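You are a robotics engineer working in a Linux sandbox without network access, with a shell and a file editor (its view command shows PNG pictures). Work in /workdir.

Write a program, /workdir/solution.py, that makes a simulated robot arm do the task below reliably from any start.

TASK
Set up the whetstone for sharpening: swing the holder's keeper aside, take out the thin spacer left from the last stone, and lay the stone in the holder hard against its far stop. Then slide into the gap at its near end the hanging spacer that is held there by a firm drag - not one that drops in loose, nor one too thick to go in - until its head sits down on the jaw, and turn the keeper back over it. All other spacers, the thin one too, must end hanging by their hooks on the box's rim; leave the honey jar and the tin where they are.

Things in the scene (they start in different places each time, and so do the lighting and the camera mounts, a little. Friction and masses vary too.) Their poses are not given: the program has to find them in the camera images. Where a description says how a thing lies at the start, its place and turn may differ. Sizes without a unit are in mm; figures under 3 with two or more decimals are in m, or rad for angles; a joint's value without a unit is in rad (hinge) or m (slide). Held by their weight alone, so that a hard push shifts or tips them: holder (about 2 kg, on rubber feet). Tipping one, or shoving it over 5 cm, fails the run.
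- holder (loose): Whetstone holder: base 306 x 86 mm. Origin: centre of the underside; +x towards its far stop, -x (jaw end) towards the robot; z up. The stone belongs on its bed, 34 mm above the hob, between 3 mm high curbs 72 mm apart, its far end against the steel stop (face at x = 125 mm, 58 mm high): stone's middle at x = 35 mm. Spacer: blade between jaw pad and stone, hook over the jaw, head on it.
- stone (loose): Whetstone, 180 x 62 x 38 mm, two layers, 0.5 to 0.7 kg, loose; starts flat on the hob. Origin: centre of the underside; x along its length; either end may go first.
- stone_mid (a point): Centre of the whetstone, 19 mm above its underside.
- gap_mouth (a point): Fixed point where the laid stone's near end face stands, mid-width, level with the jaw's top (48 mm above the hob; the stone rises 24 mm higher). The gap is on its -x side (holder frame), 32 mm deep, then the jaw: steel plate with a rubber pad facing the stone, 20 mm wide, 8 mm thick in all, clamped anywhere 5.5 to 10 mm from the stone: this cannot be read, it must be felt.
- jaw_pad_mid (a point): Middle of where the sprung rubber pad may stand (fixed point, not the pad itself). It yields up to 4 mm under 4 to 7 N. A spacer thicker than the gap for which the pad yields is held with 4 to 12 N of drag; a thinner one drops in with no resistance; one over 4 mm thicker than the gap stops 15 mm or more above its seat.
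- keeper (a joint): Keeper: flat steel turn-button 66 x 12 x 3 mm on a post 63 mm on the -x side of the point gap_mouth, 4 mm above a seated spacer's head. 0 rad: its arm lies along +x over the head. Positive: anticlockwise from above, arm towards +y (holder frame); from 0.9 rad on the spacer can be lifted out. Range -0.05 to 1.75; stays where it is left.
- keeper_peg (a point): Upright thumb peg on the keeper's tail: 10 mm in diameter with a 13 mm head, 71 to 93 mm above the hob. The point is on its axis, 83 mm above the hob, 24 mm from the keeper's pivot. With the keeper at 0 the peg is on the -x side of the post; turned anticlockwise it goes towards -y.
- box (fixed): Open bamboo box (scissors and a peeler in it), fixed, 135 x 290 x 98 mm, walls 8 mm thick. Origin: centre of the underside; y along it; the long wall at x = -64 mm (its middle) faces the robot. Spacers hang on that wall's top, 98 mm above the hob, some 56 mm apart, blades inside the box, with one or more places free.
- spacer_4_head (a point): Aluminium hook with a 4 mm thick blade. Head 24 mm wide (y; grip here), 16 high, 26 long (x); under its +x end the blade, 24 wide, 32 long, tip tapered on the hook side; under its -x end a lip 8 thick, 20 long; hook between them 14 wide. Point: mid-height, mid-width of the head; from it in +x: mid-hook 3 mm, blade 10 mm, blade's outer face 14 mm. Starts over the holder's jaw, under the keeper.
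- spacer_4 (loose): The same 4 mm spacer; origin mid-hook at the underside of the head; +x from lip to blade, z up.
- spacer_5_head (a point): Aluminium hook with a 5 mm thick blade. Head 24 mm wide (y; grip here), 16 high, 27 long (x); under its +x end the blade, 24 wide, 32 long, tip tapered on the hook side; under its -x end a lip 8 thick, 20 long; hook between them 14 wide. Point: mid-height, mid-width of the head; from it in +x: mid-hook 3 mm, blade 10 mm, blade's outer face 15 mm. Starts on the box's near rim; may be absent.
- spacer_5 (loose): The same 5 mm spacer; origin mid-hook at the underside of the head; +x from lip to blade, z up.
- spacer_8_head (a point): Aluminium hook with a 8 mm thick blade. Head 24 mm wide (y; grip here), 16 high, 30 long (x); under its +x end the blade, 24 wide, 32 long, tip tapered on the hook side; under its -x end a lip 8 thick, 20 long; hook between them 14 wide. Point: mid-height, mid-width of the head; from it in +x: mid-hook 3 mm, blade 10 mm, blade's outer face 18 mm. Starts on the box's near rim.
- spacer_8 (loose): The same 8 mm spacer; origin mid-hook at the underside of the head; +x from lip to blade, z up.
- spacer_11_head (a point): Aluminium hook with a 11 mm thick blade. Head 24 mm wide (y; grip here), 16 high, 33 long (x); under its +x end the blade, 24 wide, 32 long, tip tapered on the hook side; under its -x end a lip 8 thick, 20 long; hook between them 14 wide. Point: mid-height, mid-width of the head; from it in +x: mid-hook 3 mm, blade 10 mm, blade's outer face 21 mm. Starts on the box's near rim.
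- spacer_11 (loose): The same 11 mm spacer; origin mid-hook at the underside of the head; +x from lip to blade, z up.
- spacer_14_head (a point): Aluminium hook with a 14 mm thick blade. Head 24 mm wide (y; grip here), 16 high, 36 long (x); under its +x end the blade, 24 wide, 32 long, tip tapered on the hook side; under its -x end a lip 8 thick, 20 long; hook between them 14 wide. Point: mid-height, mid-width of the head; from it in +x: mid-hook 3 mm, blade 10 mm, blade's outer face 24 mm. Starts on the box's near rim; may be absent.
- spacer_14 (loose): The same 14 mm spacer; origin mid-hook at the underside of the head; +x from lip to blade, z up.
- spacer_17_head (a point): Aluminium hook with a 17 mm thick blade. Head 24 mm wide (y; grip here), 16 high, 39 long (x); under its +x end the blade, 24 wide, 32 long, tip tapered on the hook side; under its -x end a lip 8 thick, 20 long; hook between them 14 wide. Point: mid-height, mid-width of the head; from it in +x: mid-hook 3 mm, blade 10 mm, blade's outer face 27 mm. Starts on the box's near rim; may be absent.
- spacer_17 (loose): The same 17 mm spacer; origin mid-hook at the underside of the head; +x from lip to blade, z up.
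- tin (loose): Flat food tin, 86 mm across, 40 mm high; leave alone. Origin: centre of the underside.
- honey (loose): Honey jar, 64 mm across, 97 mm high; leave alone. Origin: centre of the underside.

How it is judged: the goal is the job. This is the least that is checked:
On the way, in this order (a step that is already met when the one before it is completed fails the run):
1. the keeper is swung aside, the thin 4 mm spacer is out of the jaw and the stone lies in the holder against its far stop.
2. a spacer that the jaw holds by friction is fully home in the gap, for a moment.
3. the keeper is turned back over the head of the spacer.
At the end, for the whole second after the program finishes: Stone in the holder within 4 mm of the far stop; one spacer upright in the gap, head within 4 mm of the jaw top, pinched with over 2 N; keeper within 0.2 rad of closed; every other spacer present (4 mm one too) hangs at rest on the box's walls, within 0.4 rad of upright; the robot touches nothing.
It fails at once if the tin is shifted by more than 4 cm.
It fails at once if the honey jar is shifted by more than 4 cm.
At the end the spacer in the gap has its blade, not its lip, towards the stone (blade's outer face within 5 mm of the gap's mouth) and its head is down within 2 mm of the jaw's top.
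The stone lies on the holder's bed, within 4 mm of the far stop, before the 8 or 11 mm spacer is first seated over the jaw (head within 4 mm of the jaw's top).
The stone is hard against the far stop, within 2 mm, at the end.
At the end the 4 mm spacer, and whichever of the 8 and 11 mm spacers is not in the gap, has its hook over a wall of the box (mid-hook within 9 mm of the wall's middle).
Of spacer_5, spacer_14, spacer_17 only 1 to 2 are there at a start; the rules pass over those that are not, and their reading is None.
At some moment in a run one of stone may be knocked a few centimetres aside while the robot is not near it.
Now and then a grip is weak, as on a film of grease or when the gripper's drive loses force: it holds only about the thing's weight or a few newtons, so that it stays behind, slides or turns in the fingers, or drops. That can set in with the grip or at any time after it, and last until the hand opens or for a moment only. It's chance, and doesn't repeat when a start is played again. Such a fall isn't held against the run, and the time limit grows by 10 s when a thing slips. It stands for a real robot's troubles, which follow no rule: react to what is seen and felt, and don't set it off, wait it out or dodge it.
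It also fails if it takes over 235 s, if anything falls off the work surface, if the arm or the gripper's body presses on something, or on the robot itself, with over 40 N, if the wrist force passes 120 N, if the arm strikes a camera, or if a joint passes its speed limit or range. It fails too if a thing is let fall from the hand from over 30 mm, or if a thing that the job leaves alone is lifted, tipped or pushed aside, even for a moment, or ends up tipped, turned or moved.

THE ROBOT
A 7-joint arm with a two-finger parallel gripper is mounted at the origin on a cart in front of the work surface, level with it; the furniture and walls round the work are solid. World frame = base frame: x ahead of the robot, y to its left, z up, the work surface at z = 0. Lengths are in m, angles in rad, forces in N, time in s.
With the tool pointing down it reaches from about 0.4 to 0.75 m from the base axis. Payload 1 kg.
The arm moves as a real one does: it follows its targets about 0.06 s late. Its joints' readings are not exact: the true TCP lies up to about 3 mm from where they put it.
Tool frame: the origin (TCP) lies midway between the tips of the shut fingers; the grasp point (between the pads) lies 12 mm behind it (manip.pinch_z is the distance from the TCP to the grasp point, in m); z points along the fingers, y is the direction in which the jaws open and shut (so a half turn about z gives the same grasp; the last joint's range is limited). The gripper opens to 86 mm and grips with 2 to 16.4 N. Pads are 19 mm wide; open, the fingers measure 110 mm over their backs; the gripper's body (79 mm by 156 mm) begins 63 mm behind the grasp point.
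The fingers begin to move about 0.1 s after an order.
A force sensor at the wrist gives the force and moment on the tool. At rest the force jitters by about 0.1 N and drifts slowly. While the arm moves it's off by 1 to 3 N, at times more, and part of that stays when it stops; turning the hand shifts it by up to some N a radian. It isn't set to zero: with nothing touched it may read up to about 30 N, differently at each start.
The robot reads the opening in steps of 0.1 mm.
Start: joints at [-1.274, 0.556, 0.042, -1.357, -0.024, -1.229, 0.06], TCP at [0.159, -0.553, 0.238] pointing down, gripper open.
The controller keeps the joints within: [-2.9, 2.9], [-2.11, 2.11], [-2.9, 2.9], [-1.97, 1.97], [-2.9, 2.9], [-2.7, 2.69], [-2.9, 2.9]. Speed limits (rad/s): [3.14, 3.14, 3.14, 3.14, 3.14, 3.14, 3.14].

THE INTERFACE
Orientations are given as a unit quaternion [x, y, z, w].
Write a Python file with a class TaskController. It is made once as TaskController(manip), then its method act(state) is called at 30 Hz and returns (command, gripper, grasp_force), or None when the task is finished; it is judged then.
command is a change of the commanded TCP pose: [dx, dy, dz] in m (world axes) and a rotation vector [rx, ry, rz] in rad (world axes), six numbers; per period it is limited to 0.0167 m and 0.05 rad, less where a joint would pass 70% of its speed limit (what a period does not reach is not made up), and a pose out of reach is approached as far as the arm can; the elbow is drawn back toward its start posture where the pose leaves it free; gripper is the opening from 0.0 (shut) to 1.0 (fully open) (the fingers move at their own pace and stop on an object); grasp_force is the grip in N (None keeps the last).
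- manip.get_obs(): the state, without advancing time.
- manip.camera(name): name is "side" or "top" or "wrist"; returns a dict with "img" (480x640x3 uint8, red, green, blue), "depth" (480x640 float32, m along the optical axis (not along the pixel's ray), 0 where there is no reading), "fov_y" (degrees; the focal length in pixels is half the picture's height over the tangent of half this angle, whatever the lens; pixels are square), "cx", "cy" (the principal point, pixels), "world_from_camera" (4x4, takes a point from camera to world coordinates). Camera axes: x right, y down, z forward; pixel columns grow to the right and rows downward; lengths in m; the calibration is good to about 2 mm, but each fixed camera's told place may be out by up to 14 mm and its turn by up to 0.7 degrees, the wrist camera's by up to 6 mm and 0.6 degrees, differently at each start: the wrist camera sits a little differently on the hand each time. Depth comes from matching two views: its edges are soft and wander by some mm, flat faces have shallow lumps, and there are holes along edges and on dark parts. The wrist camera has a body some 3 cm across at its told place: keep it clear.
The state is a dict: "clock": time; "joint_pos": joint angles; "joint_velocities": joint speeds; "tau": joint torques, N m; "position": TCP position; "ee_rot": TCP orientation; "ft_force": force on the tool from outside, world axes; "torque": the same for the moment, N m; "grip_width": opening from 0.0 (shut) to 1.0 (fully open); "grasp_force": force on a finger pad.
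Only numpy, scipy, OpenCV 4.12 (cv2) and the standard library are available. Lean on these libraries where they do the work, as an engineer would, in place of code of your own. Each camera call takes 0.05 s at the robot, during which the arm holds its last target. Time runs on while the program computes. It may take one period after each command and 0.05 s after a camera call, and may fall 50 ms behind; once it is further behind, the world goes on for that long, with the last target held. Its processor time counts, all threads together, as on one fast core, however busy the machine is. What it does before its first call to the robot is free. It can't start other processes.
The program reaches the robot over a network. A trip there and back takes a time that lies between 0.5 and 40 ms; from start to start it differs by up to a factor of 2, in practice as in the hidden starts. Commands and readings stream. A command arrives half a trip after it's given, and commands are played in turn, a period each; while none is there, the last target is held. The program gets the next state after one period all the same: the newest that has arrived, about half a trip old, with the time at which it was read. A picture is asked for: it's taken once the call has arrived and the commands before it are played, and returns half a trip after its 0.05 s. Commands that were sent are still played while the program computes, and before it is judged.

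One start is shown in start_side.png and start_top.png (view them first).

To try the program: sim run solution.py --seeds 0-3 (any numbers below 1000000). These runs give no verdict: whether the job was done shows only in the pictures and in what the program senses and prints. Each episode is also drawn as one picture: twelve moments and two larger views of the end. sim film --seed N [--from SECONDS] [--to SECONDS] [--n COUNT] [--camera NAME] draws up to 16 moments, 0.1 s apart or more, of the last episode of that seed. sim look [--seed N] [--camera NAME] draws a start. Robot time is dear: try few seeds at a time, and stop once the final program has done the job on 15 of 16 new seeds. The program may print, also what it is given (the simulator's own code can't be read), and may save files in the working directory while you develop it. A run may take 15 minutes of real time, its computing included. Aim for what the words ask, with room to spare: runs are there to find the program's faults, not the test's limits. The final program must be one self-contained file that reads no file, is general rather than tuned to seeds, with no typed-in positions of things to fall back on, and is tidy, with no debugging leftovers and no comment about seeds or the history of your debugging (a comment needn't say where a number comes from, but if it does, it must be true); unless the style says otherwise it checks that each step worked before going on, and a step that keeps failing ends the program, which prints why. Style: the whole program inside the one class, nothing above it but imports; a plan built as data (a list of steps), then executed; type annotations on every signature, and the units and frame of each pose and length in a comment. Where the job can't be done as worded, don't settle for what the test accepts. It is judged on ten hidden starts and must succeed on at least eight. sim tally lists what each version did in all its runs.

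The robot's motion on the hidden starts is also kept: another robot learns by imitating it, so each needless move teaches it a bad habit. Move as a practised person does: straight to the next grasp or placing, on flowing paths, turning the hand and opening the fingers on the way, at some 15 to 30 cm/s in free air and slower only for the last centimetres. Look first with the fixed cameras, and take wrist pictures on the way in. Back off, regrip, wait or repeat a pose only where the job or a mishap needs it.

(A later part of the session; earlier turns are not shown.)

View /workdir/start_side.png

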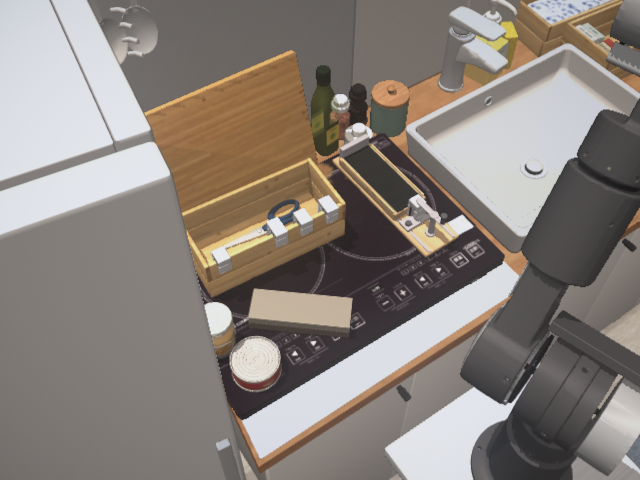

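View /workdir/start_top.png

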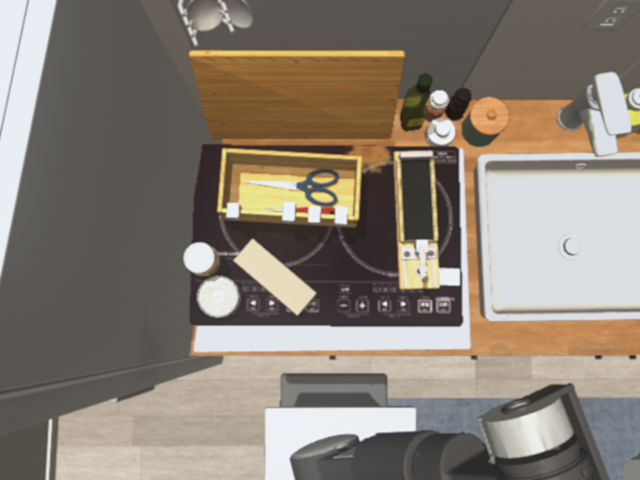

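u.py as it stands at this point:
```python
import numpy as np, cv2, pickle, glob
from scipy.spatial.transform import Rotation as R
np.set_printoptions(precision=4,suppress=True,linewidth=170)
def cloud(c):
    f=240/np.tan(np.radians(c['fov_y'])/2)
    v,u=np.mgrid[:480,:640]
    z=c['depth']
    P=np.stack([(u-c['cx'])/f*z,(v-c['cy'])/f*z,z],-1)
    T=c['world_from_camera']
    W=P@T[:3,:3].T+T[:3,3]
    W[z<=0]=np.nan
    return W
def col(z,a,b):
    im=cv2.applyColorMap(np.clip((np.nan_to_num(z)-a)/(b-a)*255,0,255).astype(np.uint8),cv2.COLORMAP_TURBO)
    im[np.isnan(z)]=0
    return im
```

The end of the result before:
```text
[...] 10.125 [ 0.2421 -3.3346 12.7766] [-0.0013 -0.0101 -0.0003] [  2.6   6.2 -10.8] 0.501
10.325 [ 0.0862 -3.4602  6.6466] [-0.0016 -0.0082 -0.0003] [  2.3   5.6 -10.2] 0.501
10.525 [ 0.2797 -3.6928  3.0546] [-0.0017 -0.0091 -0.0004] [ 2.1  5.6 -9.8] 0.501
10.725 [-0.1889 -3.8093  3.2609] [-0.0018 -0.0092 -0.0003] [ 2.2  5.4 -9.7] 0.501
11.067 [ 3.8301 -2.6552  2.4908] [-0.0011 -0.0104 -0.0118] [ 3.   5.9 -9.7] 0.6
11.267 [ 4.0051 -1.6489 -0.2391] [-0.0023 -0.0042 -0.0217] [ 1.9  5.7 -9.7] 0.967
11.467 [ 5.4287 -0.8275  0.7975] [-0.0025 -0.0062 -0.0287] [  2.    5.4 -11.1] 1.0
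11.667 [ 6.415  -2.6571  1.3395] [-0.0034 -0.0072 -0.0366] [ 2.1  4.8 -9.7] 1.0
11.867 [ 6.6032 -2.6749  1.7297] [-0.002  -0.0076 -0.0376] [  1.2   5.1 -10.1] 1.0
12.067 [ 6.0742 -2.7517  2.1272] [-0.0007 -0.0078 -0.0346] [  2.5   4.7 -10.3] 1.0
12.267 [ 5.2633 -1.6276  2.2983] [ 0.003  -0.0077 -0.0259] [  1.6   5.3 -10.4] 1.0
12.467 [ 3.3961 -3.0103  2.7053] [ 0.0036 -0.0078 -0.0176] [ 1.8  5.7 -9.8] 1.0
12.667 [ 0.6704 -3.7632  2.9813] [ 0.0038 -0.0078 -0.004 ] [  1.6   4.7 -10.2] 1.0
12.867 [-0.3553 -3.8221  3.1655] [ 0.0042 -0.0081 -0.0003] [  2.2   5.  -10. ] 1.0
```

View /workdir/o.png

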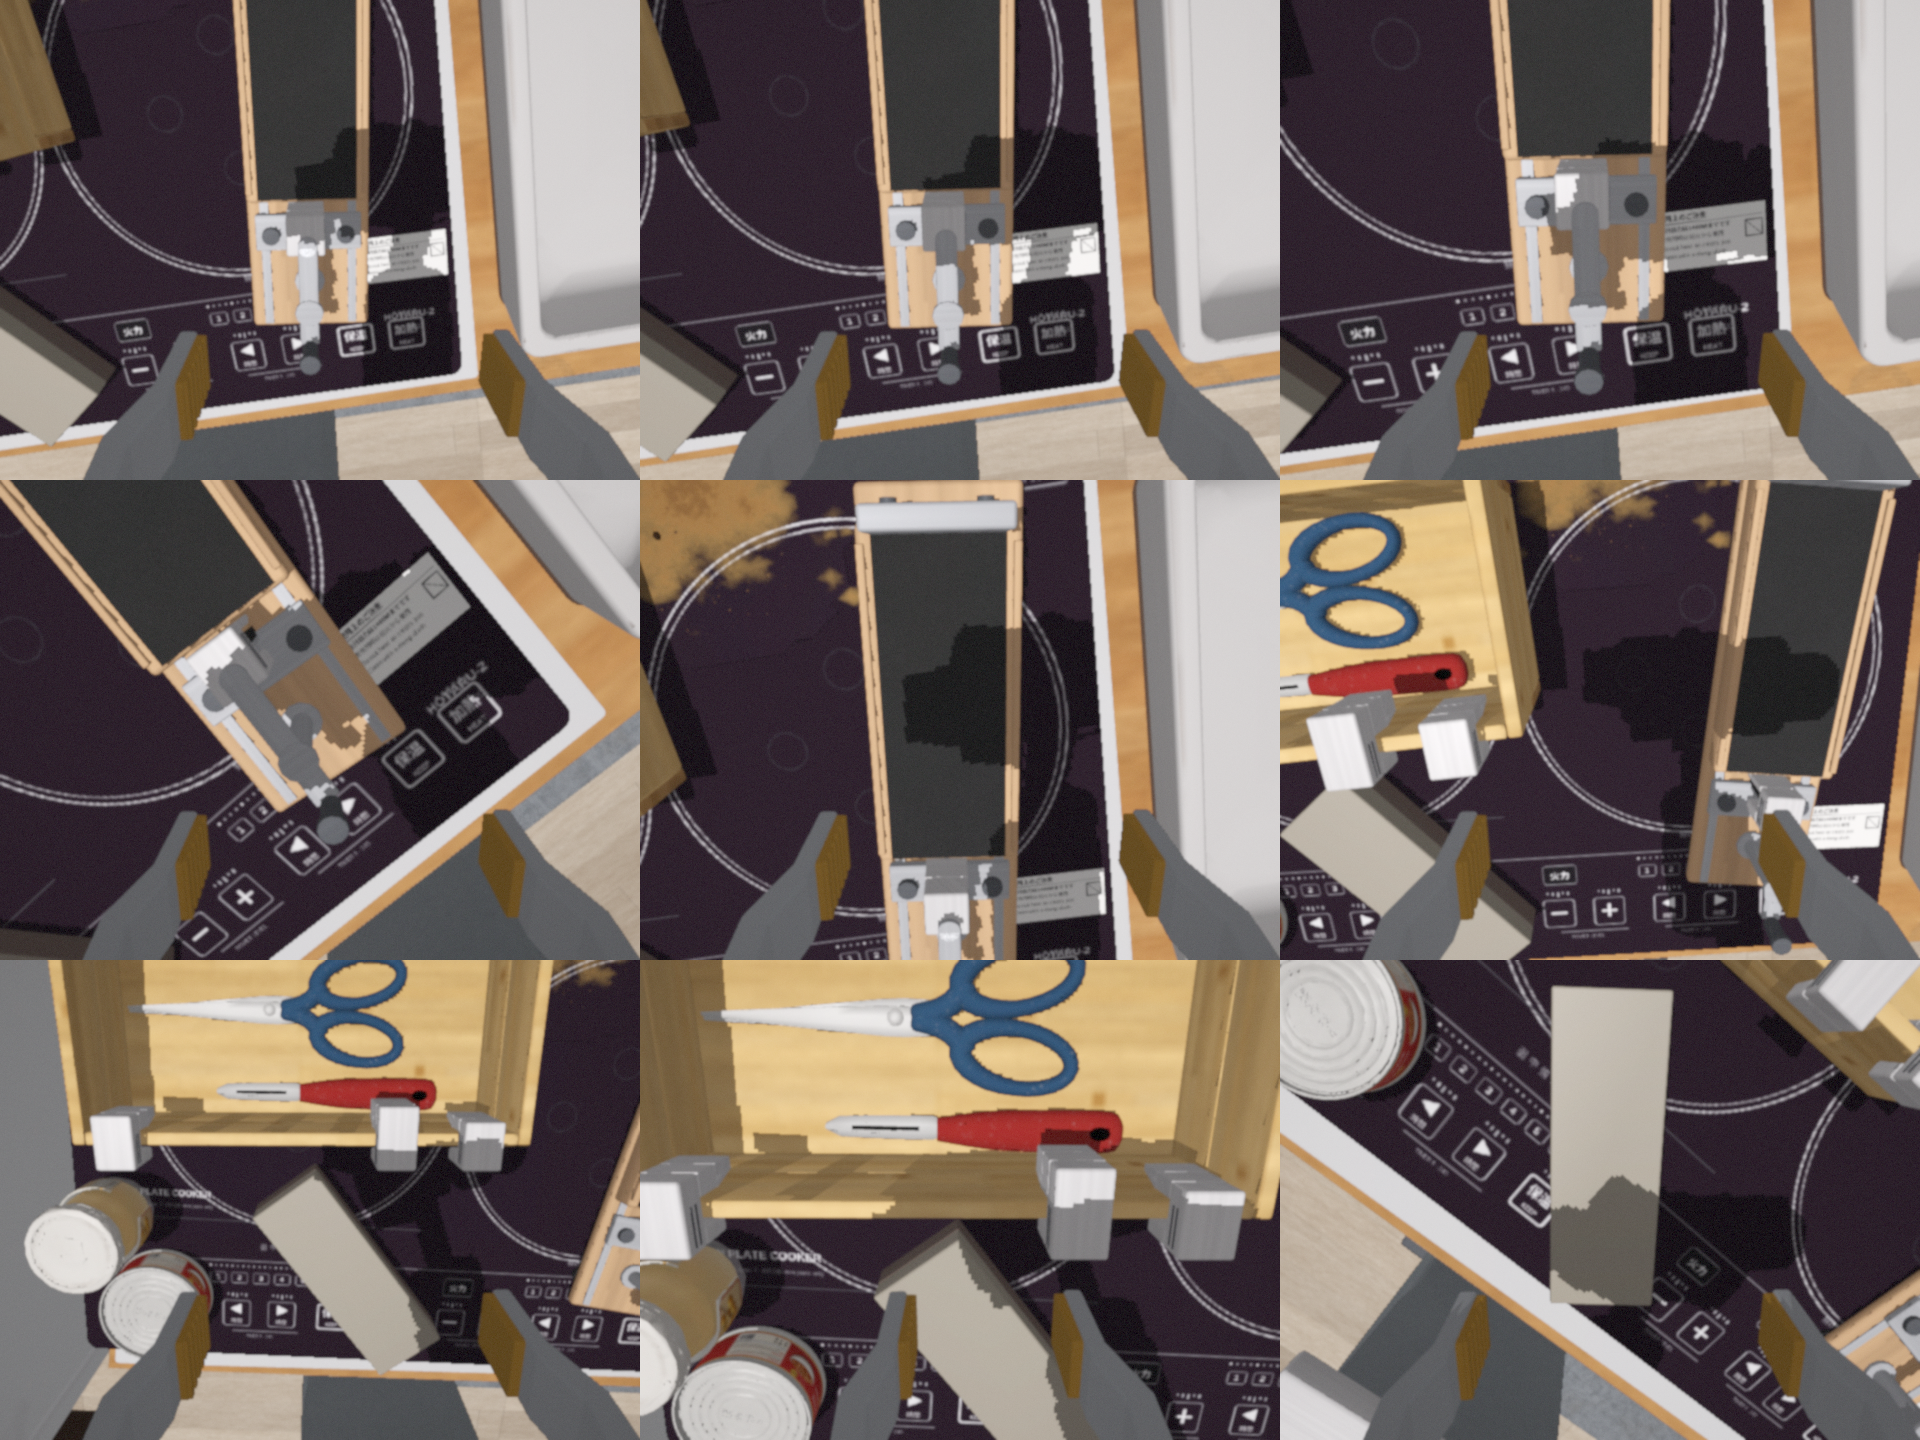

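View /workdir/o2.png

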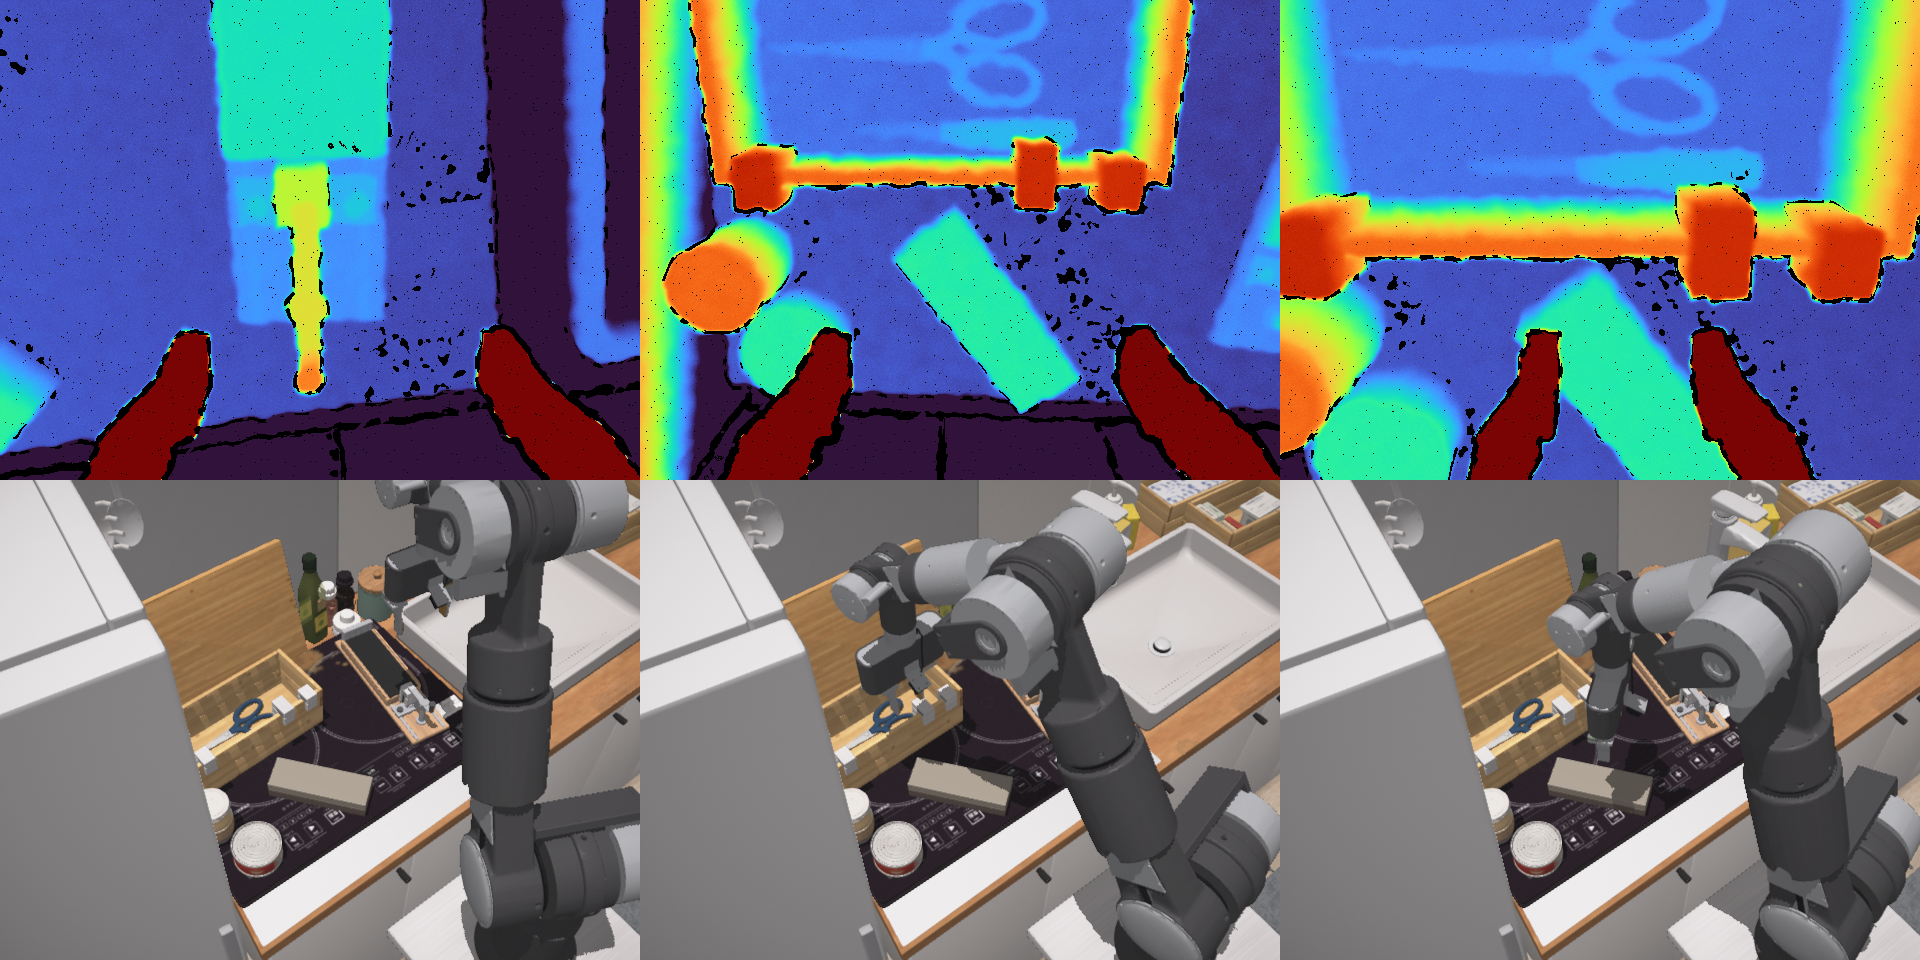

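```bash
cd /workdir; cat > v2.py <<'E'
from u import *
fs=sorted(glob.glob('d/p0_*'))
rows=[]
for f in fs[:3]:
    d=pickle.load(open(f,'rb'));c=d['wrist'];st=d['st']
    T=np.eye(4);T[:3,:3]=R.from_quat(st['ee_rot']).as_matrix();T[:3,3]=st['position']
    c=dict(c,world_from_camera=np.linalg.inv(T)@c['world_from_camera'])
    W=cloud(c);W[c['depth']>.22]=np.nan
    r=[]
    for sl in (np.s_[310:460,130:240],np.s_[310:460,450:560]):
        r+=[c['img'][sl][...,::-1],col(W[sl][...,0],-.015,.02)]
    rows.append(cv2.resize(np.hstack(r),None,fx=3.5,fy=3.5,interpolation=cv2.INTER_CUBIC))
cv2.imwrite('o.png',np.vstack(rows))
rows=[]
for f in fs[:2]:
    d=pickle.load(open(f,'rb'));c=d['wrist'];st=d['st']
    T=np.eye(4);T[:3,:3]=R.from_quat(st['ee_rot']).as_matrix();T[:3,3]=st['position']
    c=dict(c,world_from_camera=np.linalg.inv(T)@c['world_from_camera'])
    W=cloud(c);m=(c['depth']<.22)&(c['depth']>0);P=W[m]*1000;C=c['img'][m][:,::-1]
    im=np.full((600,1900,3),255,np.uint8)
    for g in range(0,1900,100): im[:,g]=200
    for g in range(0,600,100): im[g]=200
    for p,k in zip(P,C):
        for u,v in((700+p[1]*10,500+p[2]*10),(1600+p[0]*10,500+p[2]*10)):
            cv2.circle(im,(int(u),int(v)),1,k.tolist(),-1)
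    rows.append(im)
cv2.imwrite('o2.png',np.vstack(rows))
from scipy.optimize import least_squares
Q=[];P=[];O=[]
for f in glob.glob('d/p1_*'):
    for st,_,_ in pickle.load(open(f,'rb'))[0][::8]: Q.append(st['joint_pos']);P.append(st['position']);O.append(st['ee_rot'])
Q,P,O=map(np.array,(Q,P,O))
import itertools
for sg in itertools.product((1,-1),repeat=6):
  for off in (0,):
    sg=(1,)+sg;r=R.identity(len(Q));Rs=[]
    for i,a in enumerate('zyzyzyz'): r=r*R.from_euler(a,(sg[i]*Q[:,i])[:,None]);Rs.append(r.as_matrix())
    e=(r.inv()*R.from_quat(O));s=(e*e.mean().inv()).magnitude().max()
    if s<.05:
        print(sg,s,e.mean().as_rotvec())
        A=np.concatenate([np.tile(np.eye(3),(len(Q),1,1))[:,:,2:]]+[Rs[i][:,:,[0,2]] for i in(1,3,5)],2).reshape(-1,7)
        k=np.linalg.lstsq(A,P.ravel(),rcond=None)[0];print(k,abs(A@k-P.ravel()).max())
E
python3 v2.py
```

View /workdir/o.png

View /workdir/o2.png

View /workdir/pics/film_18_0.png

```text
(1, 1, 1, -1, 1, -1, 1) 9.791074437885575e-16 [-0.     -0.      3.1416]
[2.4714 0.0448 0.4788 0.0406 0.3659 0.0514 2.4605] 0.040998670812917165
(1, -1, 1, 1, 1, 1, 1) 0.03412756763652993 [-0.0246 -0.0065  3.1415]
[-1.5685  0.0542 -0.4581  0.2598  0.112  -0.4693 -1.9844] 0.11102859643193463
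```

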